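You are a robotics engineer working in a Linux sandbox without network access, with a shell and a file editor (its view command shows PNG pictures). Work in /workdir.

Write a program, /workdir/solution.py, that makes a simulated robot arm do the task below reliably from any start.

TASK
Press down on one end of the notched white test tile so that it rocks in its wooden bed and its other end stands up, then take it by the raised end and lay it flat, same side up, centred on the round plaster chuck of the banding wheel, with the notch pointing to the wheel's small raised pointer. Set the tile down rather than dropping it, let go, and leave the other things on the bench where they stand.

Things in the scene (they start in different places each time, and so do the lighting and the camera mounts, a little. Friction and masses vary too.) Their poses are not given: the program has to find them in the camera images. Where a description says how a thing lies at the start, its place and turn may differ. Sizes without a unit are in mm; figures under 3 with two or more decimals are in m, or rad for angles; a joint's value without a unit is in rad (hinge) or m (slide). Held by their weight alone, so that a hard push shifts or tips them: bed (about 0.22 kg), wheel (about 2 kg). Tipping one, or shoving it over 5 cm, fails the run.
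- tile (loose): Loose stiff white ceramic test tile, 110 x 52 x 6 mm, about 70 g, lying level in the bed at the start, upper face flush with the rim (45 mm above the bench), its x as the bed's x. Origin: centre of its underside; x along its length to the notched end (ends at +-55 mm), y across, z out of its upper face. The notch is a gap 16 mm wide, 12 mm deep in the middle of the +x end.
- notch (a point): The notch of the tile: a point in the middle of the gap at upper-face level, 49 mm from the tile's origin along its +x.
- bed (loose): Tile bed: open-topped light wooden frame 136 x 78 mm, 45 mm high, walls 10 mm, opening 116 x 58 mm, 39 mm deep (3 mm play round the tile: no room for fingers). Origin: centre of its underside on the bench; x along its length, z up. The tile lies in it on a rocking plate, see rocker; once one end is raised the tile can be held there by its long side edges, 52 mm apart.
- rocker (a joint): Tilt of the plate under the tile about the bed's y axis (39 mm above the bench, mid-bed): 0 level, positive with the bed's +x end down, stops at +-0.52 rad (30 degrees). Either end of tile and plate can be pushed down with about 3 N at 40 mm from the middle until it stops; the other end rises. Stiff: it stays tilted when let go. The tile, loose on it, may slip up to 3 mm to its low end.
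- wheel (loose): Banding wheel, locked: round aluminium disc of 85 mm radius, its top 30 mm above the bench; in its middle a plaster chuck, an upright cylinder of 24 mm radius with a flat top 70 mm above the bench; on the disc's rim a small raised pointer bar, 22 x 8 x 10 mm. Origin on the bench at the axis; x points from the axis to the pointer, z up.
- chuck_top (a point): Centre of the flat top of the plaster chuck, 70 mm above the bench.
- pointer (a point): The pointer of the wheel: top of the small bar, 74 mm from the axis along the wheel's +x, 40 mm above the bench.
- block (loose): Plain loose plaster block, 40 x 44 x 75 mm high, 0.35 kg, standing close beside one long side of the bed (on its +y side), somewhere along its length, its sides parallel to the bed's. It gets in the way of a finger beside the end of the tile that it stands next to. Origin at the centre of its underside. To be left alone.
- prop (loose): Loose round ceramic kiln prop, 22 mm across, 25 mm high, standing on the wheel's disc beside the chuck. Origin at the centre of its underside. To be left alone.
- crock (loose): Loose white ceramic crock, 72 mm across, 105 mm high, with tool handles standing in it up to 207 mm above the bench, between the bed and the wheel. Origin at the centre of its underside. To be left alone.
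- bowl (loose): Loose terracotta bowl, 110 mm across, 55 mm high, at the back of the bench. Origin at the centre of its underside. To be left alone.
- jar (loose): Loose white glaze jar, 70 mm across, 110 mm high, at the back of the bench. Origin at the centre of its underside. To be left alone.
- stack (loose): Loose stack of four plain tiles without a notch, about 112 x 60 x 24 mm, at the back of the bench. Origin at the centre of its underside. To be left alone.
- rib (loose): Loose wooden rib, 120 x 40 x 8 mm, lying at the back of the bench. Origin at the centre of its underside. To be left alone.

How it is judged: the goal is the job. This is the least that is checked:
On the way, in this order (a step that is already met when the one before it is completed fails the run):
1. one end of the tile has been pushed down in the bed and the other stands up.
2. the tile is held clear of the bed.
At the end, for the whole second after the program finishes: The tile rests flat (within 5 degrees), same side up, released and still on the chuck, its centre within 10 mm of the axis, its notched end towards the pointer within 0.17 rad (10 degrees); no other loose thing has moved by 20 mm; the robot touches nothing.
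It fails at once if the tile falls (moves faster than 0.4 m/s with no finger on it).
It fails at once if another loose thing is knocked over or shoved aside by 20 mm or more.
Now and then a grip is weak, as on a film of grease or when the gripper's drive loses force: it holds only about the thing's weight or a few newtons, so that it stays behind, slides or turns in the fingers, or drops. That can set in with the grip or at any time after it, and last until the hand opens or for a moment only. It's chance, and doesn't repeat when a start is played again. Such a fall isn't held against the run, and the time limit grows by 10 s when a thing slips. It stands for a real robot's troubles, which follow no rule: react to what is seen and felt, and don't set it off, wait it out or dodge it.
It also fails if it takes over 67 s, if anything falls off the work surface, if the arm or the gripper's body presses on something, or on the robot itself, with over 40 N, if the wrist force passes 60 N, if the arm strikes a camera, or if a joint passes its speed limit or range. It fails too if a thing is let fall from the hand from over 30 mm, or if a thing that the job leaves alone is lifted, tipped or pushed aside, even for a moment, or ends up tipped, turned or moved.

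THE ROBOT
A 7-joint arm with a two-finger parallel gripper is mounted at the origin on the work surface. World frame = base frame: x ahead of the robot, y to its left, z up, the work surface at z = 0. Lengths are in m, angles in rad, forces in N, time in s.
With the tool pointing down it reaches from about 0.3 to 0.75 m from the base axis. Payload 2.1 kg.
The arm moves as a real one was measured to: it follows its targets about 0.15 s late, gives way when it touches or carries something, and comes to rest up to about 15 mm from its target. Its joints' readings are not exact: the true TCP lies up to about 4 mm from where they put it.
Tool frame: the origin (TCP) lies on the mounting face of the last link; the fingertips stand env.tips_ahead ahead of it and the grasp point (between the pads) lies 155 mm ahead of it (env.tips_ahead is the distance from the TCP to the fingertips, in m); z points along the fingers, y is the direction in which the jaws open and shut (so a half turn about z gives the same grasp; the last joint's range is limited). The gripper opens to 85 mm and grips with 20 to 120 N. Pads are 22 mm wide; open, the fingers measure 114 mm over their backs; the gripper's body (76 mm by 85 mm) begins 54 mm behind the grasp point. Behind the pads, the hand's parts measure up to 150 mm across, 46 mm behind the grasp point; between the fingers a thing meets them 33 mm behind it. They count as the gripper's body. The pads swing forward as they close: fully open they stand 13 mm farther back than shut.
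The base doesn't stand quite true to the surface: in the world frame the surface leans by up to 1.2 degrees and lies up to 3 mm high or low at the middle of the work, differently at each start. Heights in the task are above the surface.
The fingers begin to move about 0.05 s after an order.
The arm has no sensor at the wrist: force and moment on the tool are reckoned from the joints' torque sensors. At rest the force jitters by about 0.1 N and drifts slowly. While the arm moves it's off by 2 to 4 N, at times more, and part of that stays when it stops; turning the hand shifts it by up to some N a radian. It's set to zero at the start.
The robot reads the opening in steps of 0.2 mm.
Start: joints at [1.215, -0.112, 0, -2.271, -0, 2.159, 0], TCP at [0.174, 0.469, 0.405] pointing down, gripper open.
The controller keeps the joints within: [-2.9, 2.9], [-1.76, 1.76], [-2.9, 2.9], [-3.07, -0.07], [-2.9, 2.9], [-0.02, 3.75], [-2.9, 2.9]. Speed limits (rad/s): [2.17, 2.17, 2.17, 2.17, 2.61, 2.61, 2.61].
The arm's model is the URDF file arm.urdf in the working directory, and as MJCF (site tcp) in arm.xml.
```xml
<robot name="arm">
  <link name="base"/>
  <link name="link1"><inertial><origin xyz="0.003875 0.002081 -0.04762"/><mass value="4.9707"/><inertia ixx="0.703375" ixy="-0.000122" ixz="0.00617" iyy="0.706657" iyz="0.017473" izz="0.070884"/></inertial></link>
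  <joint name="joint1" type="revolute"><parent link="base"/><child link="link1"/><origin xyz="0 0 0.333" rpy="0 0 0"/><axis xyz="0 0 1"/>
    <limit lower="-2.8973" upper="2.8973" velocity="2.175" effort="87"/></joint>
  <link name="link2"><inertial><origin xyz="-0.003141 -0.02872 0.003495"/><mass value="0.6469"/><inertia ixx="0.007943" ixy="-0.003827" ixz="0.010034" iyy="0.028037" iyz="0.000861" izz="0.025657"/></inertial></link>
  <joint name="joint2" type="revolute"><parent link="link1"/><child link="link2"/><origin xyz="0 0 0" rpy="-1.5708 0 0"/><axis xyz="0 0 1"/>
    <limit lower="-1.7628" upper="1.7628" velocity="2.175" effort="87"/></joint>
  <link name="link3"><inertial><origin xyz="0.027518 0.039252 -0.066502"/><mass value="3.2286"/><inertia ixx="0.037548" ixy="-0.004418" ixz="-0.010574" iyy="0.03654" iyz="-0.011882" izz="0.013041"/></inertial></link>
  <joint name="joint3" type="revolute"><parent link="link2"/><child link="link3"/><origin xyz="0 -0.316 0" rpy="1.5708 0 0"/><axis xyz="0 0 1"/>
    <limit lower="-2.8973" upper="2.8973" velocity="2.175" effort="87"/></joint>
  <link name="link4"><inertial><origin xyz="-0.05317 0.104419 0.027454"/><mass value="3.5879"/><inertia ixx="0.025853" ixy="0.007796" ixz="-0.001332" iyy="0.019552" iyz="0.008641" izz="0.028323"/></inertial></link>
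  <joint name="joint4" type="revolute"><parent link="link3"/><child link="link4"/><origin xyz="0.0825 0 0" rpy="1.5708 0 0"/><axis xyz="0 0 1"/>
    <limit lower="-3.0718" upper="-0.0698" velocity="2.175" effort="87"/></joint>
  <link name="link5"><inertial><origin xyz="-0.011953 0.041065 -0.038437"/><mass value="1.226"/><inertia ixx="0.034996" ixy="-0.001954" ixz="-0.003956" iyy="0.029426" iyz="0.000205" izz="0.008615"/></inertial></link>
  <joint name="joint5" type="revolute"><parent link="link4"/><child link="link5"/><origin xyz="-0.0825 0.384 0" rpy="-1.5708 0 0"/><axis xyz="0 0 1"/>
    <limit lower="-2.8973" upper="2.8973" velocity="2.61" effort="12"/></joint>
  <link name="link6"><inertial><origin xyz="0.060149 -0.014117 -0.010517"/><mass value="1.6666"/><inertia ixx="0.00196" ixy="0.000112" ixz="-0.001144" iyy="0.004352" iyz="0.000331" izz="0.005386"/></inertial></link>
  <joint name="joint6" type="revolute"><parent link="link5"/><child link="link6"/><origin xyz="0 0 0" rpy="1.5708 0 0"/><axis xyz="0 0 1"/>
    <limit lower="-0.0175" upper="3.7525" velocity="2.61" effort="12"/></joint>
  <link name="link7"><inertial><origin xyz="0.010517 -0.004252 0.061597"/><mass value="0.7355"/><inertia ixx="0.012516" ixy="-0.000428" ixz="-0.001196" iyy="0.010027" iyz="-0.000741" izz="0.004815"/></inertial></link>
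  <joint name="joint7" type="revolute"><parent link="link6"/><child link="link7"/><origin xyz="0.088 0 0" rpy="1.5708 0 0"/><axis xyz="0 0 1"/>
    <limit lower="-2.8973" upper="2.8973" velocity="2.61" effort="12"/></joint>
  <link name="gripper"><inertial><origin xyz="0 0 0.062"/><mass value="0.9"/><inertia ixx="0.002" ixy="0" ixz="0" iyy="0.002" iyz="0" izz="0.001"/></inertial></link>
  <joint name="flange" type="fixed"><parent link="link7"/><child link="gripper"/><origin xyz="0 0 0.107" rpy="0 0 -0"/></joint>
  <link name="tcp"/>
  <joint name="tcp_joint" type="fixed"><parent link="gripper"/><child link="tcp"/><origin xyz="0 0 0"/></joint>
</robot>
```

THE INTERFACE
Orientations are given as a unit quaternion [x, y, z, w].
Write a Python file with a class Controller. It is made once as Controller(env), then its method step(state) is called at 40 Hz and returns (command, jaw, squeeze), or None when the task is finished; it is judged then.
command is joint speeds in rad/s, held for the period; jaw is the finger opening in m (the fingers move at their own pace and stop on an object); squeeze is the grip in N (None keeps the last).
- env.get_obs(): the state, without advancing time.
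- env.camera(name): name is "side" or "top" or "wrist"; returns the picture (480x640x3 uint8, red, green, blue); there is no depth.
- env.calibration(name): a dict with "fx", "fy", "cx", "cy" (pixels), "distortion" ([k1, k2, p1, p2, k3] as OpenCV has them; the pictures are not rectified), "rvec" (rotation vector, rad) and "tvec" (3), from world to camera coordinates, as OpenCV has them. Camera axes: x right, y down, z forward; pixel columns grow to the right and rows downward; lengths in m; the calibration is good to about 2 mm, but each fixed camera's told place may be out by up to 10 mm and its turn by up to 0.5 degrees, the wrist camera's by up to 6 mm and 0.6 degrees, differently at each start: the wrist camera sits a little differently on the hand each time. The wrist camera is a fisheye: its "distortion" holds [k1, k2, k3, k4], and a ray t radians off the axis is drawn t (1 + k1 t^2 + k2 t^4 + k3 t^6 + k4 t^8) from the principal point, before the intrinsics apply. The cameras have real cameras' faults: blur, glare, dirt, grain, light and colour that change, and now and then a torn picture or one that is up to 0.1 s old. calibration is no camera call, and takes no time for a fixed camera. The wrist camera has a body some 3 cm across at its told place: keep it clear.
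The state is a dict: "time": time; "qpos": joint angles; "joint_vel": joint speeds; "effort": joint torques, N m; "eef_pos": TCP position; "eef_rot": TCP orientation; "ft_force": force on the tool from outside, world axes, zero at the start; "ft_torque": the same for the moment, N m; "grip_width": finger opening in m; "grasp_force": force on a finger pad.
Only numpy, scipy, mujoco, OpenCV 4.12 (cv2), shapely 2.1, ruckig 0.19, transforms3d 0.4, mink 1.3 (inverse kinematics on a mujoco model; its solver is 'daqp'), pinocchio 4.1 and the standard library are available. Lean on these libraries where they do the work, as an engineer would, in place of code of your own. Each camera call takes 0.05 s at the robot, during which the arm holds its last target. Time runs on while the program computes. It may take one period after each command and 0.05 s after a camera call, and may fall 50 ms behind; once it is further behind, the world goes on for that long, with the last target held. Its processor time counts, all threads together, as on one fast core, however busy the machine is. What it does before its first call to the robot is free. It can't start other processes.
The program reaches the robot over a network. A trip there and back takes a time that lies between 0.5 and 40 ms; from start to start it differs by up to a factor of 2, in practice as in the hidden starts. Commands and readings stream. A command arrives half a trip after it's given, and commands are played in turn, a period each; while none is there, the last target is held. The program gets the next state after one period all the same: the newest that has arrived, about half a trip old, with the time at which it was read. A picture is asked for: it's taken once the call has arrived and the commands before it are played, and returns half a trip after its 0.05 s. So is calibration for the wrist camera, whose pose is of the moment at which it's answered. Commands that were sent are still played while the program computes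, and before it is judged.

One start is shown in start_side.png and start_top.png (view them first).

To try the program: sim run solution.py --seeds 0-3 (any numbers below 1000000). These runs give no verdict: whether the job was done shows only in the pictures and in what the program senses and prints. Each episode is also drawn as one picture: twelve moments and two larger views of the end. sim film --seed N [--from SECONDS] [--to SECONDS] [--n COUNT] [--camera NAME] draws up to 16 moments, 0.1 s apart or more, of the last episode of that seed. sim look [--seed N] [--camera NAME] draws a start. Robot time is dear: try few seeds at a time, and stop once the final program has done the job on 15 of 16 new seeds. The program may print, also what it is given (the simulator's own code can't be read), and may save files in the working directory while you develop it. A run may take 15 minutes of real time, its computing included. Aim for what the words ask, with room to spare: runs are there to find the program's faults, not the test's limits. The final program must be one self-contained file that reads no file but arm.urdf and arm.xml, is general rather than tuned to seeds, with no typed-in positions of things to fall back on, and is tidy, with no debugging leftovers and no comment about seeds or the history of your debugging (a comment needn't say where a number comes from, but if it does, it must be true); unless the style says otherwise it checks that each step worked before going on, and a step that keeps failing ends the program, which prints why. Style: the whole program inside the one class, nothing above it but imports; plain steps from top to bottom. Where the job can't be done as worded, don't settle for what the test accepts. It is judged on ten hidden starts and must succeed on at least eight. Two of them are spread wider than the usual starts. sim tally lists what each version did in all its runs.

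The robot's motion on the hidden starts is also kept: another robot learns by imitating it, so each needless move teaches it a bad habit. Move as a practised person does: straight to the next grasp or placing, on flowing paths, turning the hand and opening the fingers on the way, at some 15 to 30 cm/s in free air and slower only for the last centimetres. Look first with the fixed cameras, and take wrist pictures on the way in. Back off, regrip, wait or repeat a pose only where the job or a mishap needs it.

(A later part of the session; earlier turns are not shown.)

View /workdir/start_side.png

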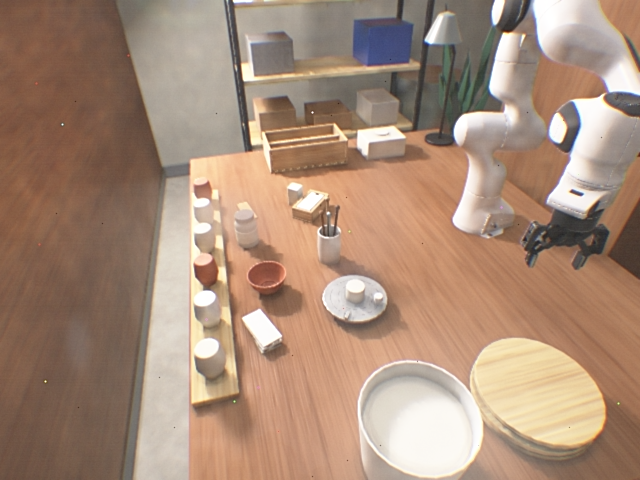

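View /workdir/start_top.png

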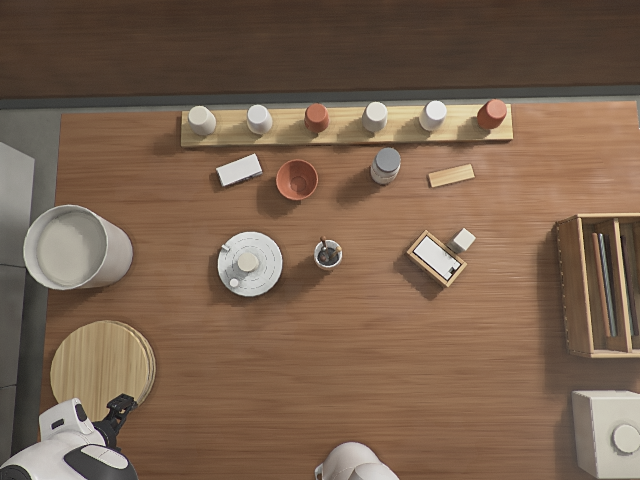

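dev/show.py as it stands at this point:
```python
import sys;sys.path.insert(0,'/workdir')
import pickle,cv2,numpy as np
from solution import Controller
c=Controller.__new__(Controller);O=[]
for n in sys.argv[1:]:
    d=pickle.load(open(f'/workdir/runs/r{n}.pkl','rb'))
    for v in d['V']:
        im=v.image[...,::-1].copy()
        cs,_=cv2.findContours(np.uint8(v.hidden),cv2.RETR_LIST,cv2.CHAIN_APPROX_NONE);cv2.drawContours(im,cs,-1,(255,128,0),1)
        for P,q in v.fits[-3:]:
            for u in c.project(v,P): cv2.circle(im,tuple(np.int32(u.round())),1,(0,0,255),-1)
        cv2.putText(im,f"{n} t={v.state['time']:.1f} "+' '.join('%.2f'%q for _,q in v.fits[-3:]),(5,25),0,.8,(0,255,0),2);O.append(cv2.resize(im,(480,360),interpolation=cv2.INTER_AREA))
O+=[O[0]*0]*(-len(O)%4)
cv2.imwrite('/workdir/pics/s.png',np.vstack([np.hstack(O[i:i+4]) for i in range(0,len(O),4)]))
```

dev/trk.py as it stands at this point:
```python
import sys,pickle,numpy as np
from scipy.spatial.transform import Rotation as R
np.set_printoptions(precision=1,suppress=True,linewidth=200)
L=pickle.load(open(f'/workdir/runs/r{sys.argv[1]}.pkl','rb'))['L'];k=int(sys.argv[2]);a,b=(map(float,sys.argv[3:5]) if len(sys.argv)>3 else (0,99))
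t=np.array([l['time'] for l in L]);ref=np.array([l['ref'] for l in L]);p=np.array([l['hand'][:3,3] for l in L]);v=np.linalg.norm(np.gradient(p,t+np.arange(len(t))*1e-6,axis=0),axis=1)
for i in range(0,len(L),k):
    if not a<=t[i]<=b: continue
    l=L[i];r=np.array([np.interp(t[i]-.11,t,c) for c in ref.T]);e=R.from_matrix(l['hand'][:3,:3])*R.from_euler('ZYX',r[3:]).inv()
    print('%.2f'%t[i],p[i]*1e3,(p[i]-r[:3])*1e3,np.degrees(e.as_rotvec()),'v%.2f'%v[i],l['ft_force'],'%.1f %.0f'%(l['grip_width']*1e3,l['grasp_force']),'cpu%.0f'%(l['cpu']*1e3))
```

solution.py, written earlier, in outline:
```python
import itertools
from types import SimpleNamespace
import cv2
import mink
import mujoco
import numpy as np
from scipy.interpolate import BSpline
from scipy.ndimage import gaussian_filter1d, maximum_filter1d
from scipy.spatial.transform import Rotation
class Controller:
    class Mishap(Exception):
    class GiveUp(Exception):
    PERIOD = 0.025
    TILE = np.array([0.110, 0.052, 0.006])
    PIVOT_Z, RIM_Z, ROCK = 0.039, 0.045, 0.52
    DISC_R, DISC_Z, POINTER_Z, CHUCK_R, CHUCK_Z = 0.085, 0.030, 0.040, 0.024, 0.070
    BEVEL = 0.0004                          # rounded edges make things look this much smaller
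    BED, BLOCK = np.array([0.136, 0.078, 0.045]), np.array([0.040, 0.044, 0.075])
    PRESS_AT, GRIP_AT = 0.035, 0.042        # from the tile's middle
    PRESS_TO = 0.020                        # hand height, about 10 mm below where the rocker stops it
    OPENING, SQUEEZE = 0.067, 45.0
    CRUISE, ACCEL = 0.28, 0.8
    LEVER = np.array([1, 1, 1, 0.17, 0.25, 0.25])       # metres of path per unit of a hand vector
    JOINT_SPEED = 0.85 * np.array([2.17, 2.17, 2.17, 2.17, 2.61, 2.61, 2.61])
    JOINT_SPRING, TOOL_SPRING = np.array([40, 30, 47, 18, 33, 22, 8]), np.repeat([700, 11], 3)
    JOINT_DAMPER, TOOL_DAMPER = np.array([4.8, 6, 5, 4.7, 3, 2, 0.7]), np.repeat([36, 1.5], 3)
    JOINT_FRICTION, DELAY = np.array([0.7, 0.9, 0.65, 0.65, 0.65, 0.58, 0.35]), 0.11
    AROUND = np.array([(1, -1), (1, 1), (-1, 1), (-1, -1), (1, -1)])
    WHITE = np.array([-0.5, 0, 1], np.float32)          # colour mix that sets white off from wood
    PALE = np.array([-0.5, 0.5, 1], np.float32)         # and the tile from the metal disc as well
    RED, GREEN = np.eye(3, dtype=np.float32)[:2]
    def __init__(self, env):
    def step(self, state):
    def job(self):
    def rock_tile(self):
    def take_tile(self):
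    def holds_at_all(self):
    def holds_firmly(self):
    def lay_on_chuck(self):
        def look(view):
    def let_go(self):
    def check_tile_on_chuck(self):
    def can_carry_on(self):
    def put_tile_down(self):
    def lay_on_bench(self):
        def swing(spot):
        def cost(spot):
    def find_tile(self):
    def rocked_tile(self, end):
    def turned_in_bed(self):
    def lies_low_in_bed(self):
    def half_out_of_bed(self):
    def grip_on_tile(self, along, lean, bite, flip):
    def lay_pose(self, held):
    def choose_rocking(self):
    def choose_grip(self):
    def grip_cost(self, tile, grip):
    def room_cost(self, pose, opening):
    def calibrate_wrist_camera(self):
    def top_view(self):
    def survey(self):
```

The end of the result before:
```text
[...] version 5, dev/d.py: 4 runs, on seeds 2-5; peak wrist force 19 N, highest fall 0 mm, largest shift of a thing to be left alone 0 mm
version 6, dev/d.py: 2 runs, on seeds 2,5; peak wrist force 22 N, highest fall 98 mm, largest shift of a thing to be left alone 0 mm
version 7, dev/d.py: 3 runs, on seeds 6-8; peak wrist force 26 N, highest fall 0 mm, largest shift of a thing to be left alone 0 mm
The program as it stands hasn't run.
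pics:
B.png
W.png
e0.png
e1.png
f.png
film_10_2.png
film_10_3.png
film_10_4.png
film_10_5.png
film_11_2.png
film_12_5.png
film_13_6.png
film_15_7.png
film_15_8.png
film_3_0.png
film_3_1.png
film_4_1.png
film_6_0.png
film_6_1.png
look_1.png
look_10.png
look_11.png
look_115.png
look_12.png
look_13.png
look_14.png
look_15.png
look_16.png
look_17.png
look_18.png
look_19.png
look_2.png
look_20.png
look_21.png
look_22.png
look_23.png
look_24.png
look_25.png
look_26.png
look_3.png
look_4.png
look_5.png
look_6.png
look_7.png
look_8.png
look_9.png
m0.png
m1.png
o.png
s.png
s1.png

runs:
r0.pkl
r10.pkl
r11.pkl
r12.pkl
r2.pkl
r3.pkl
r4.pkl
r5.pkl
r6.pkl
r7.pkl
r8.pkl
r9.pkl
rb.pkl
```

```bash
cd /workdir && cat -n solution.py | sed -n '626,668p;896,1100p'; python dev/show.py 12
```

View /workdir/pics/s.png

View /workdir/pics/film_15_7.png

```text
   626	
   627	    def disc_edges(self):
   628	        bearing = np.linspace(0, 2 * np.pi, 120, endpoint=False)[:, None] + [0, 0.01]
   629	        radius = self.DISC_R - 2 * self.BEVEL
   630	        return np.stack([radius * np.cos(bearing), radius * np.sin(bearing), np.full_like(bearing, self.DISC_Z)], -1)
   631	
   632	    def fit_tile(self, view, image, poses, spread):
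   633	        """Fit the tile from the best of some poses: by its silhouette or, where its sides are dark, by its face."""
   634	        pose = poses[len(poses) // 2]
   635	        silhouette = self.box_edges(view, pose, self.TILE - 2 * self.BEVEL, 0.003)
   636	        silhouette = silhouette[(silhouette[:, 0, 0] < 0) | (abs(silhouette[:, 0, 1]) > 0.010)]
   637	        from_above = np.linalg.inv(view.pose @ pose)[2, 3] > 0
   638	        face = self.face_edges(self.TILE[2], self.BEVEL) if from_above else self.face_edges(0.0, self.BEVEL)[:, ::-1]
   639	        fits = []
   640	        for edges in (silhouette, face):
   641	            points = self.apply(pose, edges[:, 0])
   642	            sunk = (self.box_distance(points, self.bed, self.BED) < 0) & (points[:, 2] < self.bed[2, 3] + self.RIM_Z - 0.012)
   643	            edges = edges[~sunk] if sunk.mean() < 0.6 else edges        # what is deep in the bed lies in shadow
   644	            fits.append(self.fit(view, image, edges, self.search(view, image, edges, poses), spread))
   645	        return max(fits, key=lambda result: result[1])
   646	
   647	    def box_edges(self, view, pose, size, spacing=0.004):
   648	        """Silhouette of a box as the view sees it."""
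   649	        camera = np.linalg.inv(view.pose @ pose)[:3, 3]
   650	        corners = self.box_corners(size)
   651	        sides = set()
   652	        for face in ((0, 1, 3, 2), (4, 6, 7, 5), (0, 4, 5, 1), (2, 3, 7, 6), (0, 2, 6, 4), (1, 5, 7, 3)):
   653	            a, b, c = corners[list(face[:3])]
   654	            if np.cross(b - a, c - b) @ (camera - a) > 0:
   655	                sides.update(zip(face, face[1:] + face[:1]))
   656	        return np.concatenate([self.polyline(corners[[a, b]], spacing) for a, b in sorted(sides) if (b, a) not in sides])
   657	
   658	    @staticmethod
   659	    def polyline(corners, spacing=0.004):
   660	        """Edge samples as pairs of close points; the brighter side is on their left."""
   661	        pairs = []
   662	        for a, b in itertools.pairwise(np.array(corners, float)):
   663	            length = np.linalg.norm(b - a)
   664	            count = max(int(length / spacing), 1)
   665	            points = a + (b - a) * ((np.arange(count) + 0.5) / count)[:, None]
   666	            pairs.append(np.stack([points, points + (b - a) * 0.001 / length], 1))
   667	        return np.concatenate(pairs)
   668	
   896	    def wait(self, seconds, until=lambda: False):
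   897	        for _ in range(round(seconds / self.PERIOD)):
   898	            if until():
   899	                return
   900	            yield
   901	
   902	    def choose_path(self, start, goal, rise, drop, opening):
   903	        """The shortest of a family of splines, over or round the crock, that keeps clear of things."""
   904	        up = np.eye(6)[2]
   905	        if rise == drop == 0:
   906	            return np.linspace(start, goal, 100)
   907	        way = (goal - start)[:2]
   908	        aside = np.array([-way[1], way[0], 0, 0, 0, 0]) / (np.linalg.norm(way) + 1e-9)
   909	        far = np.linalg.norm(way) > 0.12
   910	        options = []
   911	        for lift, swerve, early, late in itertools.product(np.arange(0, 0.17 if far else 0.07, 0.032), np.arange(-4, 5) * 0.04 if far else [0],
   912	                                                           *[(0, 1) if far else [1]] * 2):
   913	            out, back = start + rise * up, goal + drop * up
   914	            middle = [out + (back - out) * share + lift * up + swerve * aside for share in (0.3, 0.7) if far]
   915	            options.append([start] + [start + 0.25 * rise * up, out + early * lift * up] * bool(rise) + middle
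   916	                           + [back + late * lift * up, goal + 0.45 * drop * up] * bool(drop) + [goal])
   917	        options = np.unique(options, axis=0)
   918	        count = options.shape[1]
   919	        basis = BSpline(np.r_[0, 0, np.linspace(0, 1, count - 1), 1, 1], np.eye(count), 2)(np.linspace(0, 1, 321))
   920	        probes = basis[::8] @ options
   921	        lengths = np.linalg.norm(np.diff(probes[..., :3], axis=1), axis=2).sum(1)
   922	        points = self.hand_points(opening)[::2]
   923	        cloud = points @ Rotation.from_euler("ZYX", probes[0, :, 3:]).as_matrix().transpose(0, 2, 1)
   924	        best, best_cost = None, np.inf
   925	        for i in np.argsort(lengths):
   926	            if lengths[i] > best_cost:
   927	                break
   928	            places = probes[i, :, :3]
   929	            from_ends = np.minimum(*[np.linalg.norm(places - end[:3], axis=1) for end in (start, goal)])
   930	            radius = np.hypot(places[:, 0], places[:, 1])
   931	            overreach = np.maximum(min(radius[0], radius[-1], 0.33) - radius, radius - max(radius[0], radius[-1], 0.62))
   932	            room = self.crock_distance(cloud + places[:, None]).min(1)
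   933	            stride = np.linalg.norm(np.gradient(places, axis=0), axis=1)
   934	            cost = lengths[i] + 20 * max(overreach.max(), 0) + 35 * stride @ np.maximum(1 - room / 0.05, 0) ** 3
   935	            if cost < best_cost:
   936	                room = self.solid_distance(cloud + places[:, None]).min(1)
   937	                cost += 35 * (stride * (from_ends > 0.06)) @ np.maximum(1 - room / 0.015, 0) ** 2
   938	            if cost < best_cost:
   939	                best, best_cost = options[i], cost
   940	        return basis @ best
   941	
   942	    def time_path(self, path, slow, creep, cruise):
   943	        """Times, lengths and vectors along a path, as fast as speed, bends and the final creep allow."""
   944	        steps = np.diff(path, axis=0) * self.LEVER
   945	        spans = np.linalg.norm(steps, axis=1) + 1e-9
   946	        lengths = np.r_[0, np.cumsum(spans)]
   947	        bend = np.r_[0, np.linalg.norm(np.diff(steps / spans[:, None], axis=0), axis=1) / spans[1:], 0]
   948	        twist = np.r_[0, abs(np.diff(path[:, 3] - np.arctan2(path[:, 1], path[:, 0]))) / spans]     # of the last joint
   949	        speed = np.minimum(cruise, np.minimum(np.sqrt(0.7 * self.ACCEL / (bend + 1e-6)), 1.5 / (twist + 1e-6)))
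   950	        if self.held is not None:
   951	            speed = np.minimum(speed, 0.07 + 2.5 * lengths)
   952	        if slow:
   953	            speed = np.minimum(speed, creep + 2.5 * np.maximum(lengths[-1] - lengths - slow, 0))
   954	        speed[[0, -1]] = 0
   955	        for i in range(len(spans)):
   956	            speed[i + 1] = min(speed[i + 1], np.sqrt(speed[i] ** 2 + 2 * self.ACCEL * spans[i]))
   957	        for i in reversed(range(len(spans))):
   958	            speed[i] = min(speed[i], np.sqrt(speed[i + 1] ** 2 + 2 * self.ACCEL * spans[i]))
   959	        passing = 0.1 + np.r_[0, np.cumsum(2 * spans / (speed[1:] + speed[:-1]))]
   960	        times = np.arange(0, passing[-1] + 0.11, 0.01)
   961	        timed = np.array([np.interp(times, passing, column) for column in (lengths, *path.T)])
   962	        timed = gaussian_filter1d(timed, 5, axis=1, mode="nearest")
   963	        return times, timed[0], timed[1:].T
   964	
   965	    def servo(self):
   966	        """Joint speeds that keep the arm on self.ref in spite of its lag and friction."""
   967	        q = self.arm.q
   968	        self.tool_task.set_target(mink.SE3.from_matrix(self.frame(*self.ref) @ np.linalg.inv(self.hand_in_tcp)))
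   969	        self.posture_task.set_cost(0.002 * np.array([0, 0, 1, 0, 0, 0, 10 * max(abs(q[6]) - 2.5, 0)]))
   970	        self.posture_task.set_target(np.clip(q, -2.5, 2.5) * np.eye(7)[6])
   971	        for _ in range(2):
   972	            self.arm.integrate_inplace(mink.solve_ik(self.arm, [self.tool_task, self.posture_task], 1.0, "daqp",
   973	                                                     damping=2e-5, limits=self.joint_limits), 1.0)
   974	        q, now = self.arm.q, self.state["time"]
   975	        then, previous = self.history[-1] if self.history else (now, q)
   976	        elapsed = max(now - then, self.PERIOD)
   977	        rate = (q - previous) / elapsed
   978	        accel, self.rate = np.clip((rate - self.rate) / elapsed, -6, 6), rate
   979	        self.history = self.history[-10:] + [(now, q)]
   980	
   981	        times, joints = zip(*self.history)
   982	        error = np.array([np.interp(now - self.DELAY, times, column) for column in np.transpose(joints)]) - self.state["qpos"]
   983	        self.trim = np.clip(self.trim + 2.0 * np.clip(error, -0.01, 0.01) * elapsed, -0.03, 0.03)
   984	
   985	        jacobian = self.arm.get_frame_jacobian("tcp", "site")
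   986	        spring = np.diag(self.JOINT_SPRING) + jacobian.T * self.TOOL_SPRING @ jacobian
   987	        damper = np.diag(self.JOINT_DAMPER) + jacobian.T * self.TOOL_DAMPER @ jacobian
   988	        self.drive += 0.6 * (self.arm.get_inertia_matrix() @ accel + self.JOINT_FRICTION * np.tanh(rate / 0.015) - self.drive)
   989	        target = q + np.linalg.solve(spring, damper @ rate + self.drive) + self.trim
   990	        if self.picture_next:               # the target stands still during a picture, so let it run ahead
   991	            target += 0.03 * rate
   992	        target = np.clip(target, *(self.arm.model.jnt_range + [0.02, -0.02]).T)
   993	        speed = (target - self.target) / self.PERIOD
   994	        speed /= max(abs(speed / self.JOINT_SPEED).max(), 1)
   995	        self.target = self.target + speed * self.PERIOD
   996	        return speed
   997	
   998	    # ------------------------------------------------------------------ poses
   999	
  1000	    def hand(self):
  1001	        tcp = np.eye(4)
  1002	        tcp[:3, :3], tcp[:3, 3] = Rotation.from_quat(self.state["eef_rot"]).as_matrix(), self.state["eef_pos"]
  1003	        return tcp @ self.hand_in_tcp
  1004	
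  1005	    @staticmethod
  1006	    def frame(x=0.0, y=0.0, z=0.0, yaw=0.0, pitch=0.0, roll=0.0):
  1007	        (cy, cp, cr), (sy, sp, sr) = np.cos([yaw, pitch, roll]), np.sin([yaw, pitch, roll])
  1008	        return np.array([[cy * cp, cy * sp * sr - sy * cr, cy * sp * cr + sy * sr, x],
  1009	                         [sy * cp, sy * sp * sr + cy * cr, sy * sp * cr - cy * sr, y],
  1010	                         [-sp, cp * sr, cp * cr, z],
  1011	                         [0, 0, 0, 1]])
  1012	
  1013	    @staticmethod
  1014	    def vector(pose, near=0.0, free=False):
  1015	        yaw, pitch, roll = Rotation.from_matrix(pose[:3, :3]).as_euler("ZYX")
  1016	        near = near if free else np.arctan2(pose[1, 3], pose[0, 3])
  1017	        return np.array([*pose[:3, 3], near + (yaw - near + np.pi) % (2 * np.pi) - np.pi, pitch, roll])
  1018	
  1019	    @staticmethod
  1020	    def apply(pose, points):
  1021	        return points @ pose[:3, :3].T + pose[:3, 3]
  1022	
  1023	    @staticmethod
  1024	    def grid(reach, spacing, heights=(0.0,)):
  1025	        steps = np.arange(-reach, reach + spacing / 2, spacing)
  1026	        return itertools.product(steps, steps, heights)
```

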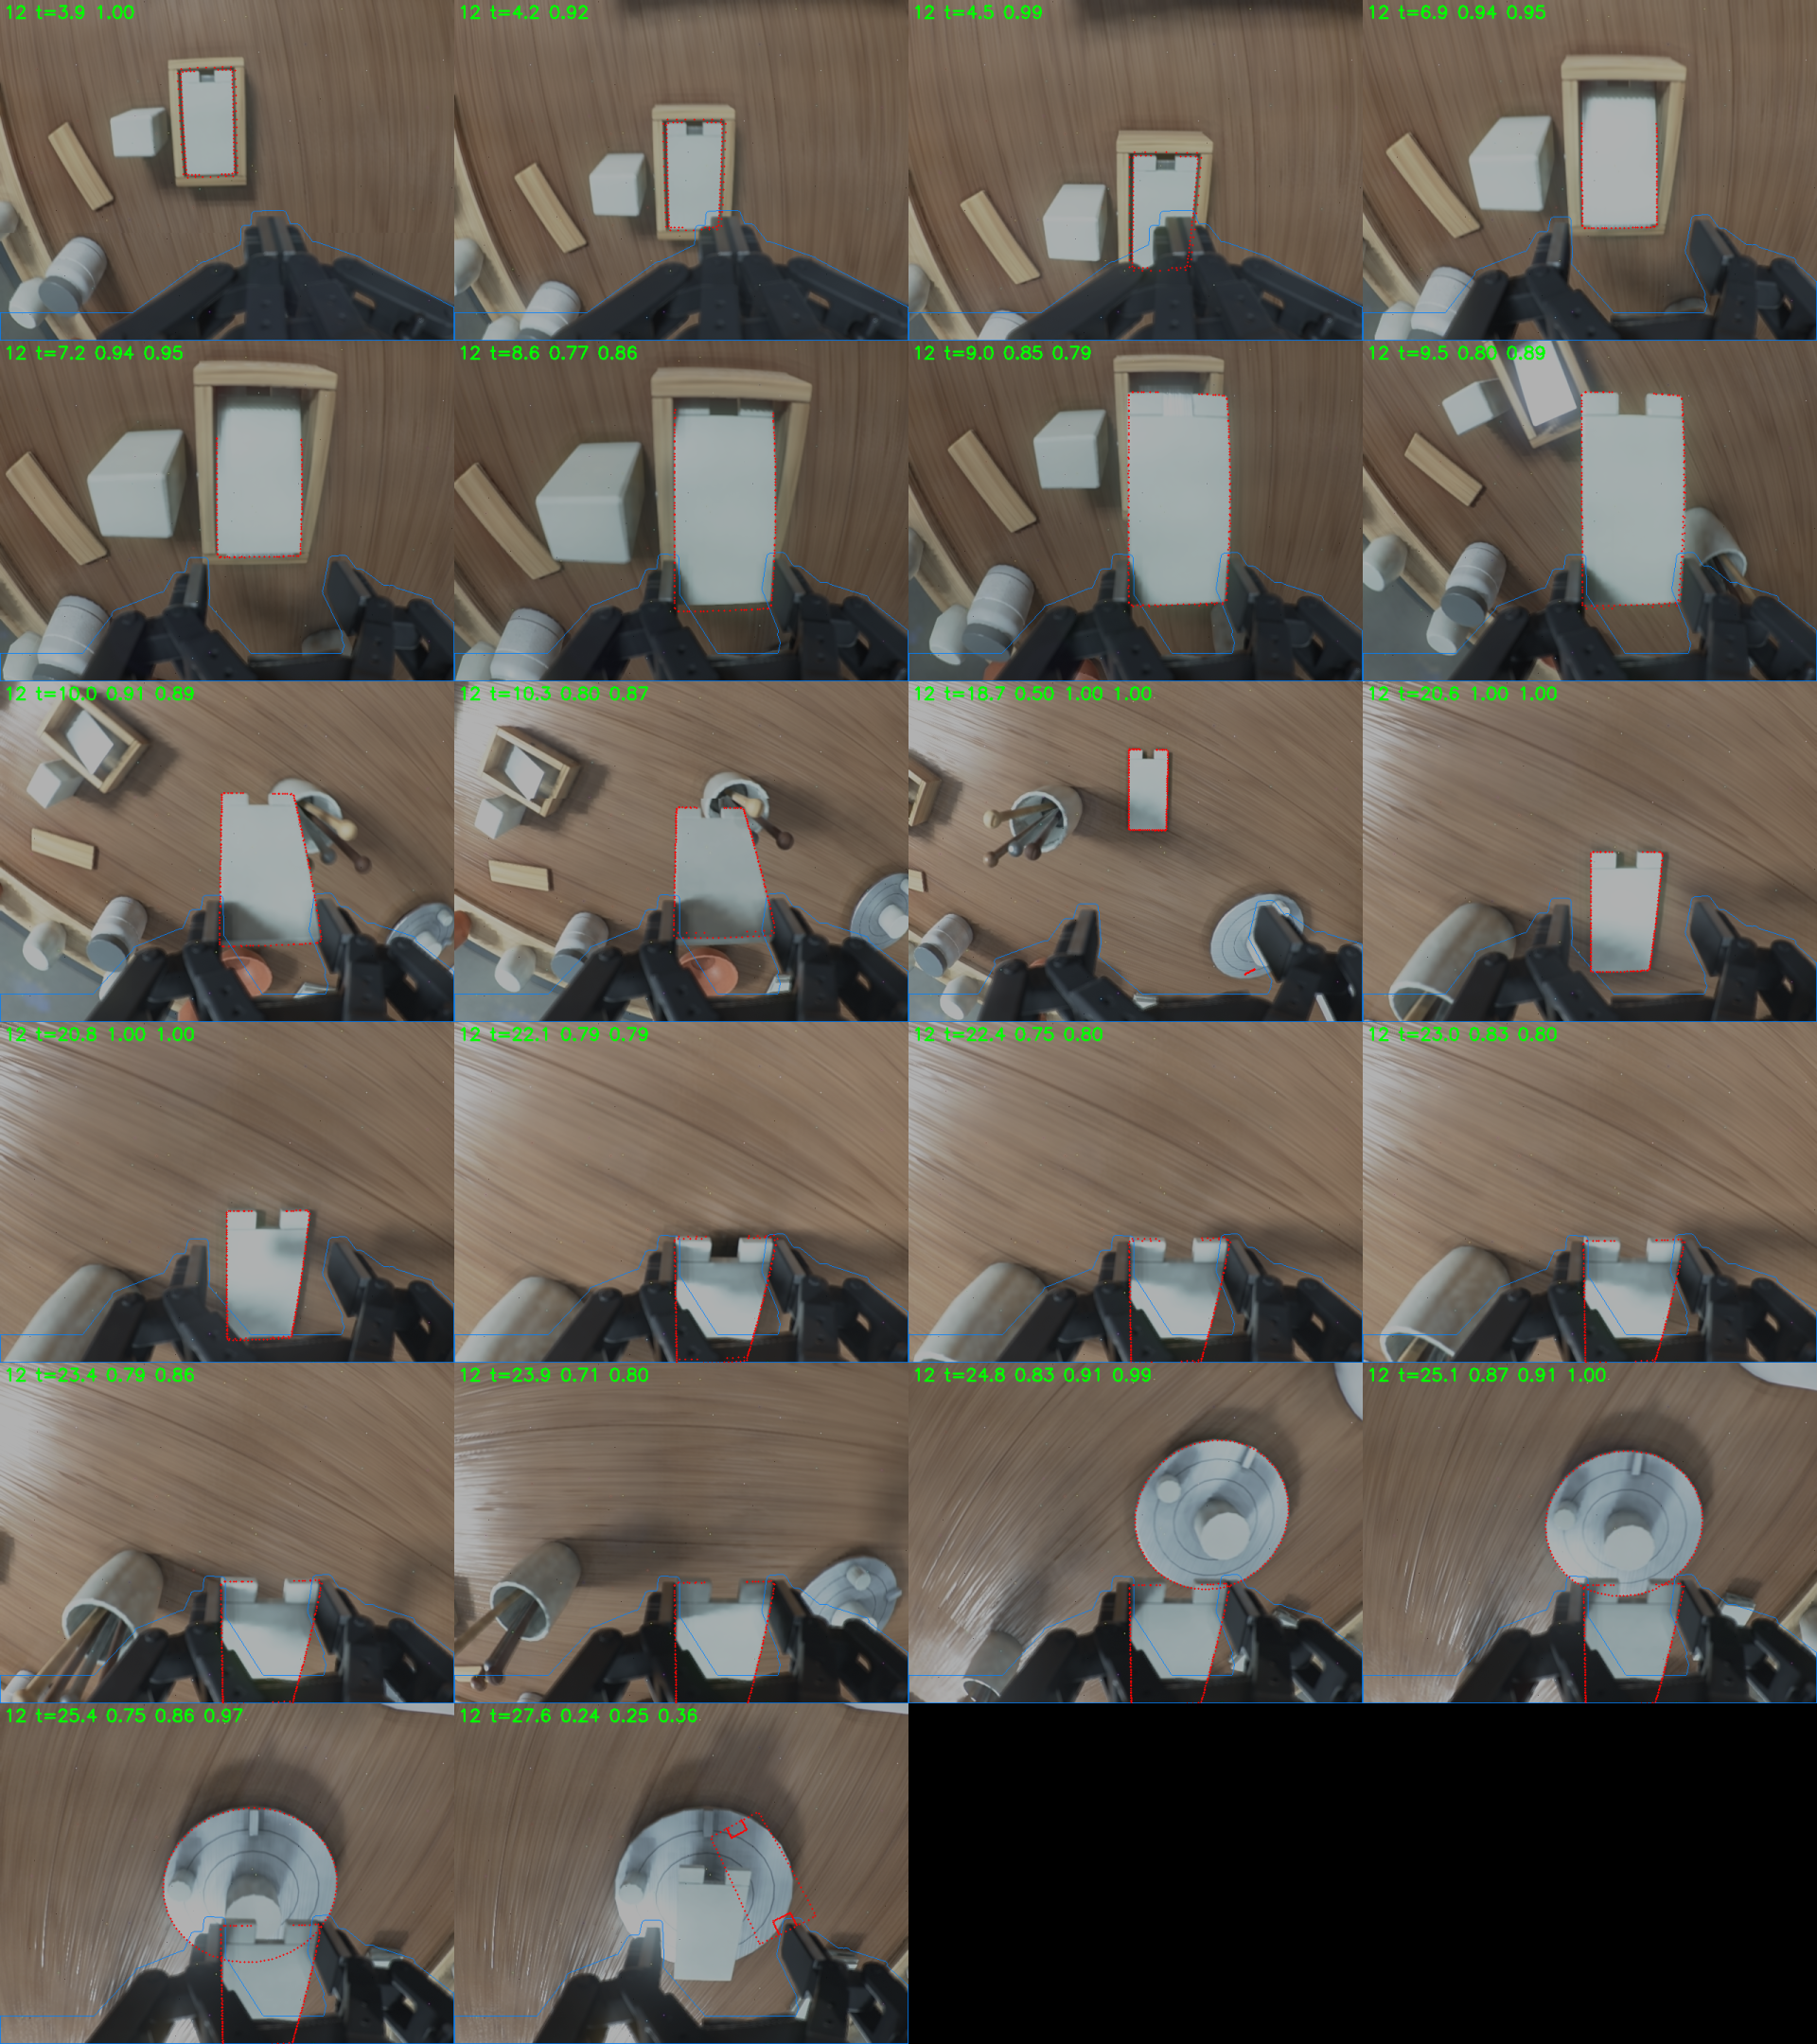

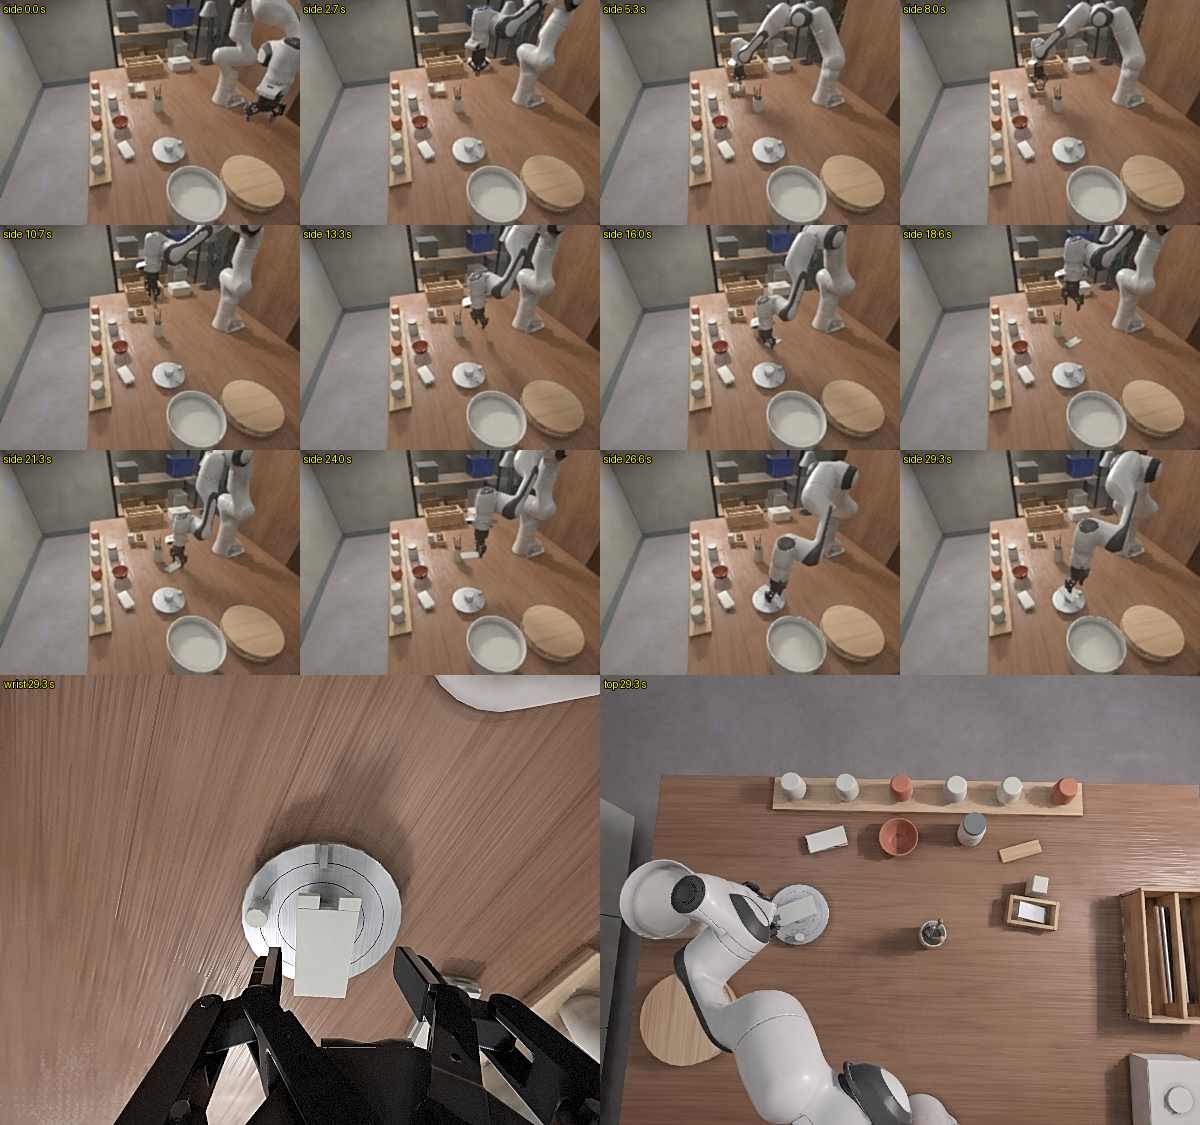

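```bash
cd /workdir && cat > dev/fin.py <<'E'
import sys;sys.path.insert(0,'/workdir')
import pickle,cv2,numpy as np
np.set_printoptions(precision=4,suppress=True,linewidth=200)
from solution import Controller
O=[]
for n in sys.argv[1:]:
    d=pickle.load(open(f'/workdir/runs/r{n}.pkl','rb'))
    c=Controller.__new__(Controller);c.__dict__.update(d['S']);v=d['V'][-1]
    if not hasattr(c,'tile'): continue
    w=c.wheel@c.frame(z=c.CHUCK_Z)
    u=c.project(v,w[:3,3]).astype(int)
    im=v.image[max(u[1]-130,0):,max(u[0]-130,0):][:260,:260]
    f=im.astype(np.float32)
    O.append(np.vstack([cv2.resize(x,(260,260)) for x in (im[...,::-1],cv2.cvtColor(np.uint8(np.clip(128+5*cv2.GaussianBlur(f[...,1]-f[...,2],(0,0),1),0,255)),cv2.COLOR_GRAY2BGR))]))
cv2.imwrite('/workdir/pics/s.png',np.vstack([np.hstack(O[:5]),np.hstack((O[5:]+[O[0]*0]*5)[:5])]))
E
python dev/fin.py 2 3 4 5 6 7 8 9 10 11 12 2>&1 | tail -3
cat > dev/held.py <<'E'
import sys;sys.path.insert(0,'/workdir')
import pickle,cv2,numpy as np
np.set_printoptions(precision=4,suppress=True,linewidth=200)
from solution import Controller
for n in sys.argv[1:]:
    d=pickle.load(open(f'/workdir/runs/r{n}.pkl','rb'))
    c=Controller.__new__(Controller);c.__dict__.update(d['S']);c.half_out_of_bed=lambda:False
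    for v in d['V']:
        if v.held is None: continue
        c.held=v.held;print('%.1f'%v.state['time'],c.vector(v.held,free=True),end=' ');c.sight_held_tile(v)
E
python dev/held.py 12 10; python dev/trk.py 12 6 10 18.5
```

View /workdir/pics/s.png

```text
8.6 [-0.0399  0.     -0.0049 -3.1416  0.2603  0.    ] held [-0.0018  0.0005 -0.0022 -0.0002  0.0427 -0.    ] 0.8571428571428571 5.9402923583984375 5.9402923583984375 False
9.0 [-0.0399  0.     -0.0049 -3.1416  0.2603  0.    ] held [ 0.0018  0.0006 -0.0011 -0.0017  0.0263 -0.0001] 0.8461538461538461 5.562259096087831 5.562259096087831 False
9.5 [-0.0407 -0.     -0.0058 -3.1416  0.2761  0.    ] held [-0.0003  0.001   0.0013  0.004   0.0024 -0.    ] 0.8888888888888888 5.475411891937256 5.475411891937256 False
10.0 [-0.0408 -0.     -0.0051 -3.1416  0.2775  0.    ] held [-0.0114  0.0009 -0.0276  0.002   0.7276  0.0013] 0.9102564102564102 5.9351487159729 2.6568455696105957 True
10.3 [-0.0223  0.     -0.0285 -3.1416  1.0051  0.    ] held [ 0.0024  0.0009 -0.0082  0.0006  0.1699  0.0001] 0.8727272727272727 5.841793733484605 3.436285347774111 True
22.1 [ 0.041   0.      0.0042 -3.1416 -0.0002  0.    ] held [ 0.0004  0.0003 -0.0053  0.0016 -0.105  -0.0002] 0.7920792079207921 5.6100905282156805 4.262952070969802 True
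22.4 [ 0.0407 -0.     -0.0011 -3.1416 -0.1052  0.    ] held [ 0.0023  0.0003 -0.0004  0.0011  0.005  -0.    ] 0.8 5.1622821262904575 5.1622821262904575 False
23.0 [ 0.0407 -0.     -0.0011 -3.1416 -0.1052  0.    ] held [-0.0018  0.0001 -0.0001  0.0012  0.0104  0.    ] 0.8316831683168316 4.945709228515625 4.945709228515625 False
23.4 [ 0.0407 -0.     -0.0011 -3.1416 -0.1052  0.    ] held [ 0.0024  0.0002 -0.0002  0.0009  0.0051 -0.    ] 0.8571428571428571 4.48713629586356 4.48713629586356 False
23.9 [ 0.0407 -0.     -0.0011 -3.1416 -0.1052  0.    ] held [ 0.0009  0.0007  0.0015 -0.0004  0.0557 -0.    ] 0.8 4.391485486711774 4.391485486711774 False
24.8 [ 0.0407 -0.     -0.0011 -3.1416 -0.1052  0.    ] held [ 0.      0.0002 -0.0003  0.0008  0.0098 -0.    ] 0.9142857142857143 4.248030798775809 4.248030798775809 False
25.1 [ 0.0407 -0.     -0.0011 -3.1416 -0.1052  0.    ] held [-0.      0.0002 -0.0003  0.0009  0.0104 -0.    ] 0.9142857142857143 4.082699911934989 4.082699911934989 False
25.4 [ 0.0407 -0.     -0.0011 -3.1416 -0.1052  0.    ] held [ 0.0003  0.0003 -0.0003  0.0007  0.0017 -0.    ] 0.8571428571428571 4.076183046613421 4.076183046613421 False
7.4 [-0.0409  0.      0.0006 -3.1416  0.1303  0.    ] held [ 0.0009  0.0007 -0.0011  0.001   0.0327  0.0001] 1.0 5.552896433863147 4.987537384033203 False
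7.8 [-0.0409  0.      0.0006 -3.1416  0.1303  0.    ] held [-0.0002  0.001  -0.0004  0.0063 -0.0171 -0.    ] 0.935064935064935 6.224205017089844 6.224205017089844 False
18.7 [-0.0422  0.      0.001  -3.1416 -0.0008  0.    ] held [ 0.0003  0.001  -0.0007  0.0088  0.015   0.0005] 0.9493670886075949 5.772294044494629 5.772294044494629 False
19.0 [-0.0424 -0.      0.0005 -3.1416  0.0082  0.    ] held [ 0.0002  0.0012  0.001   0.0127 -0.0122 -0.    ] 1.0 5.56837272644043 5.56837272644043 False
19.6 [-0.0425 -0.      0.0011 -3.1416  0.0009  0.    ] held [ 0.0001  0.0014  0.0009  0.0117 -0.0102 -0.    ] 0.9873417721518988 5.1790876388549805 5.1790876388549805 False
20.2 [-0.0426 -0.      0.0017 -3.1416 -0.0052  0.    ] held [ 0.0003  0.0013 -0.0001  0.0077  0.0131  0.0005] 0.9367088607594937 4.8603949546813965 4.8603949546813965 False
20.6 [-0.0428 -0.      0.0016 -3.1416  0.0026  0.    ] held [ 0.0005  0.0011 -0.0003  0.0036  0.0243  0.0002] 0.7974683544303798 4.511902809143066 4.511902809143066 False
20.9 [-0.0431 -0.      0.0014 -3.1416  0.0172  0.    ] held [ 0.0003  0.0002 -0.0018 -0.0023  0.0452 -0.0001] 0.575 4.38373327255249 4.38373327255249 False
21.2 [-0.0431 -0.      0.0014 -3.1416  0.0172  0.    ] held [ 0.0002  0.0002 -0.002  -0.0013  0.0467 -0.0001] 0.5625 3.87339448928833 3.87339448928833 False
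10.03 [520.9 -52.7 264.6] [1.3 7.3 1.1] [-0.3 -0.2 -0.7] v0.20 [0.9 0.4 0.5] 51.9 2 cpu0
10.18 [518.1 -40.8 268. ] [-0.5  7.5  2.2] [-0.5 -0.2 -1.2] v0.05 [-0.2  2.  -0.9] 50.3 48 cpu0
10.55 [517.3 -50.1 267.8] [-1.4 -2.   1.9] [-0.4 -0.2 -1.8] v0.02 [-0.  -0.6 -1.1] 50.3 48 cpu0
10.70 [517.4 -49.4 267.8] [-1.3 -1.2  1.1] [-0.4 -0.2 -1.6] v0.00 [ 0.2 -1.1 -1.1] 50.3 48 cpu0
10.85 [517.5 -49.2 270.8] [-0.5 -0.7 -1. ] [-0.3 -0.1 -1.4] v0.02 [ 0.5 -0.7 -0.2] 50.3 48 cpu0
11.00 [512.  -52.8 270.7] [ 2.4  0.6 -1.7] [-0.2 -0.  -0.5] v0.10 [ 2.   1.  -0.9] 50.3 48 cpu0
11.15 [495.5 -63.8 267.8] [ 3.2 -0.4 -1.9] [ 0.1 -0.1 -0.2] v0.16 [ 1.1 -1.2 -0.1] 50.3 48 cpu0
11.30 [470.6 -77.7 263.7] [ 3.5  0.2 -0.9] [ 0.4 -0.3 -0.1] v0.23 [ 1.8 -1.2  0.2] 50.3 48 cpu0
11.45 [434.3 -94.7 256.1] [ 1.2 -0.5 -0.3] [ 0.5 -0.2 -0.1] v0.29 [ 1.4 -3.6 -0.5] 50.3 48 cpu0
11.60 [ 399.5 -101.   246.7] [-1.9 -0.3  0.2] [ 0.4 -0.   0. ] v0.20 [ 0.5 -5.  -0.2] 50.3 48 cpu0
11.75 [376.2 -93.5 236.7] [-1.4  1.3  0.4] [0.3 0.  0.3] v0.17 [ 0.7 -3.   0.3] 50.3 48 cpu0
11.90 [359.7 -77.3 225.8] [-1.1  0.9 -0.1] [0.1 0.1 0.3] v0.18 [-0.5 -1.8 -1.4] 50.3 48 cpu0
12.05 [351.5 -50.4 216.1] [-0.9  0.4  0.3] [0.1 0.1 0.2] v0.23 [-0.1 -3.3 -0.9] 50.3 48 cpu0
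12.20 [352.4 -12.1 206.6] [-1.2  0.5  0.2] [-0.1  0.   0.2] v0.28 [ 0.6 -2.7 -1.6] 50.3 48 cpu0
12.35 [359.4  26.7 197.1] [-0.4  1.   1. ] [-0.2  0.2  0.1] v0.24 [ 0.1 -0.8 -0.2] 50.3 48 cpu0
12.50 [363.9  51.1 182.7] [-0.2  0.9  0.5] [-0.1  0.5 -0.1] v0.14 [-0.3 -0.2 -0.2] 50.3 48 cpu0
12.65 [366.1  57.4 167.2] [ 0.5 -0.8  0.9] [-0.   0.4 -0.3] v0.11 [1.2 0.7 0.8] 50.3 48 cpu2
12.80 [365.6  57.2 145.6] [-0.  -1.7  0.3] [ 0.   0.2 -0.2] v0.16 [ 1.2 -1.2 -0.6] 50.3 48 cpu0
12.95 [365.1  58.6 126.5] [-0.5 -0.2 -1.2] [-0.   0.1 -0. ] v0.10 [ 0.4 -0.2 -1. ] 50.3 48 cpu0
13.10 [365.6  59.4 115.4] [ 0.   0.6 -0.1] [0.1 0.  0.1] v0.06 [-0.2 -0.7 -0.3] 50.3 48 cpu0
13.25 [365.6  59.8 107.8] [-0.1  1.   0.7] [0.1 0.  0.1] v0.04 [ 0.6 -1.2 -0.1] 50.3 48 cpu2
13.40 [365.3  60.1 101.5] [-0.3  1.2  0.8] [0.2 0.1 0.2] v0.04 [ 0.3 -1.4  0.2] 50.3 48 cpu2
13.55 [365.3  60.3  95.4] [-0.4  1.4  0.2] [0.2 0.1 0.2] v0.04 [ 0.8 -1.7  0.1] 50.3 48 cpu0
13.70 [365.3  60.4  92.2] [-0.4  1.5 -0.5] [0.2 0.2 0.2] v0.00 [ 0.7 -1.6 -0.1] 50.3 48 cpu0
13.85 [365.3  60.3  92.2] [-0.8  1.2 -0.5] [0.2 0.2 0.2] v0.00 [ 0.5 -1.9  0.2] 50.3 48 cpu0
14.00 [371.2  62.1  92.7] [-1.4 -0.1  0.4] [ 0.2 -0.   0. ] v0.09 [-0.3 -1.9 -0.4] 51.7 8 cpu0
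14.15 [387.1  69.3  91. ] [0.7 0.5 1.2] [ 0.1 -0.4 -0.2] v0.13 [ 0.3 -3.  -0.7] 51.7 6 cpu0
14.30 [402.5  76.7  84.7] [0.8 0.7 0.7] [-0.  -0.2 -0.2] v0.11 [-0.9 -2.4  0.4] 51.7 6 cpu0
14.45 [415.5  82.7  75.8] [-0.2  0.   0.5] [-0.1  0.1 -0.2] v0.12 [ 0.3 -2.7 -1.2] 51.7 6 cpu0
14.60 [427.7  88.1  64.6] [-0.1 -0.4  0.4] [-0.2  0.2 -0.1] v0.12 [-0.7 -2.  -1.6] 51.7 7 cpu2
14.75 [437.4  92.5  51.6] [-0.6 -0.8  0.6] [-0.2  0.2  0.1] v0.11 [-0.2 -2.  -0.1] 50.8 25 cpu2
14.90 [444.3  95.6  39.5] [-0.5 -1.   1.1] [-0.2  0.1  0.3] v0.08 [ 0.4 -3.1  0.8] 50.8 26 cpu2
15.05 [448.1  97.2  30.6] [-0.5 -1.2  1.4] [-0.2  0.1  0.4] v0.05 [ 0.3 -2.3  1.4] 50.8 27 cpu0
15.20 [450.2  98.1  24. ] [-0.4 -1.2  1.5] [-0.2  0.   0.4] v0.04 [ 0.5 -2.7  1.4] 50.8 28 cpu0
15.35 [451.5  98.8  18.8] [-0.3 -1.2  1.1] [-0.2 -0.   0.4] v0.03 [ 0.4 -3.   1.9] 50.8 28 cpu0
15.50 [452.5  99.3  14. ] [-0.2 -1.1  0.8] [-0.2 -0.   0.4] v0.03 [-0.2 -2.2  1.8] 50.8 28 cpu1
15.65 [453.3  99.6   9.3] [-0.1 -1.1  0.4] [-0.1  0.   0.4] v0.03 [-0.4 -2.6  2.5] 50.8 29 cpu0
15.80 [454.   99.9   4.4] [ 0.1 -1.   0.1] [-0.1  0.1  0.4] v0.03 [-1.2 -1.9  2.4] 50.8 29 cpu0
15.95 [454.6 100.1   3. ] [ 0.4 -0.3  1.1] [-0.  -0.   0.1] v0.01 [-0.  -1.5  1.3] 53.8 0 cpu2
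16.10 [454.3 100.    2.1] [ 0.1  0.  -0.8] [-0. -0. -0.] v0.00 [-0.5 -1.9  0.5] 66.9 0 cpu0
16.25 [454.8 100.1   2.9] [ 0.6  0.1 -2.8] [ 0.  -0.1 -0. ] v0.03 [-0.8 -1.7 -0.8] 67.1 0 cpu0
16.40 [457.6 100.4  17.1] [ 3.5  0.4 -5.4] [ 0.  -0.5 -0.1] v0.17 [ 0.6 -2.4 -1.7] 67.1 0 cpu0
16.55 [458.2 100.7  50.2] [ 4.   0.7 -1.3] [ 0.1 -0.4 -0.3] v0.23 [ 0.  -0.6  0.2] 67.1 0 cpu0
16.70 [456.5 101.3  72.5] [2.3 1.3 2.9] [ 0.  -0.3 -0.3] v0.06 [ 0.1 -1.7  0.3] 67.1 0 cpu1
16.85 [454.6 100.7  73.3] [0.5 0.7 0.4] [-0.1 -0.  -0.3] v0.03 [ 0.7 -2.1 -1.2] 67.1 0 cpu0
17.00 [453.3 100.1  72.5] [-0.8  0.1 -0.5] [-0.1  0.1 -0.3] v0.00 [ 0.6 -2.3 -0.8] 70.4 0 cpu0
17.15 [453.8 100.2  73.4] [-0.4  0.2 -2.3] [-0.1 -0.  -0.3] v0.03 [ 0.5 -2.5 -2.2] 85.0 0 cpu0
17.30 [454.1  99.9  88. ] [-0.1 -0.1 -4.5] [-0.1 -0.2 -0.2] v0.17 [ 0.3 -1.8 -1.7] 85.0 0 cpu0
17.45 [454.3 100.  123.8] [ 0.2  0.  -1.1] [ 0.1 -0.1  0.1] v0.28 [ 0.5 -2.  -1.7] 85.0 0 cpu0
17.60 [453.  100.5 166.5] [0.1 0.9 1.8] [ 0.2 -0.1  0.2] v0.29 [ 0.4 -0.3  0.3] 85.0 0 cpu0
17.75 [450.5  99.9 207.5] [-0.1  1.   2.2] [ 0.2 -0.1  0.2] v0.26 [ 0.4 -1.3 -0.6] 85.0 0 cpu0
17.90 [447.3  99.2 244.4] [-1.   1.   0.9] [ 0.3 -0.   0.2] v0.22 [-0.3 -0.1  0.9] 85.0 0 cpu1
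18.05 [444.6  98.3 268.7] [-2.1  0.7  0.2] [ 0.2 -0.1  0.2] v0.10 [-0.7 -1.5  2.8] 85.0 0 cpu0
18.20 [444.3  97.6 275.7] [-1.8  0.1 -0.6] [ 0.2 -0.1  0.1] v0.01 [-0.8 -1.9  1.5] 85.0 0 cpu0
18.35 [443.5  97.2 270.4] [-2.6 -0.2 -0.8] [0.1 0.3 0.1] v0.04 [-0.4 -2.   0.6] 85.0 0 cpu0
18.50 [443.9  97.3 268.7] [-2.1 -0.1 -1.3] [0.1 0.4 0.1] v0.00 [-0.2 -2.2  1.4] 85.0 0 cpu0
```

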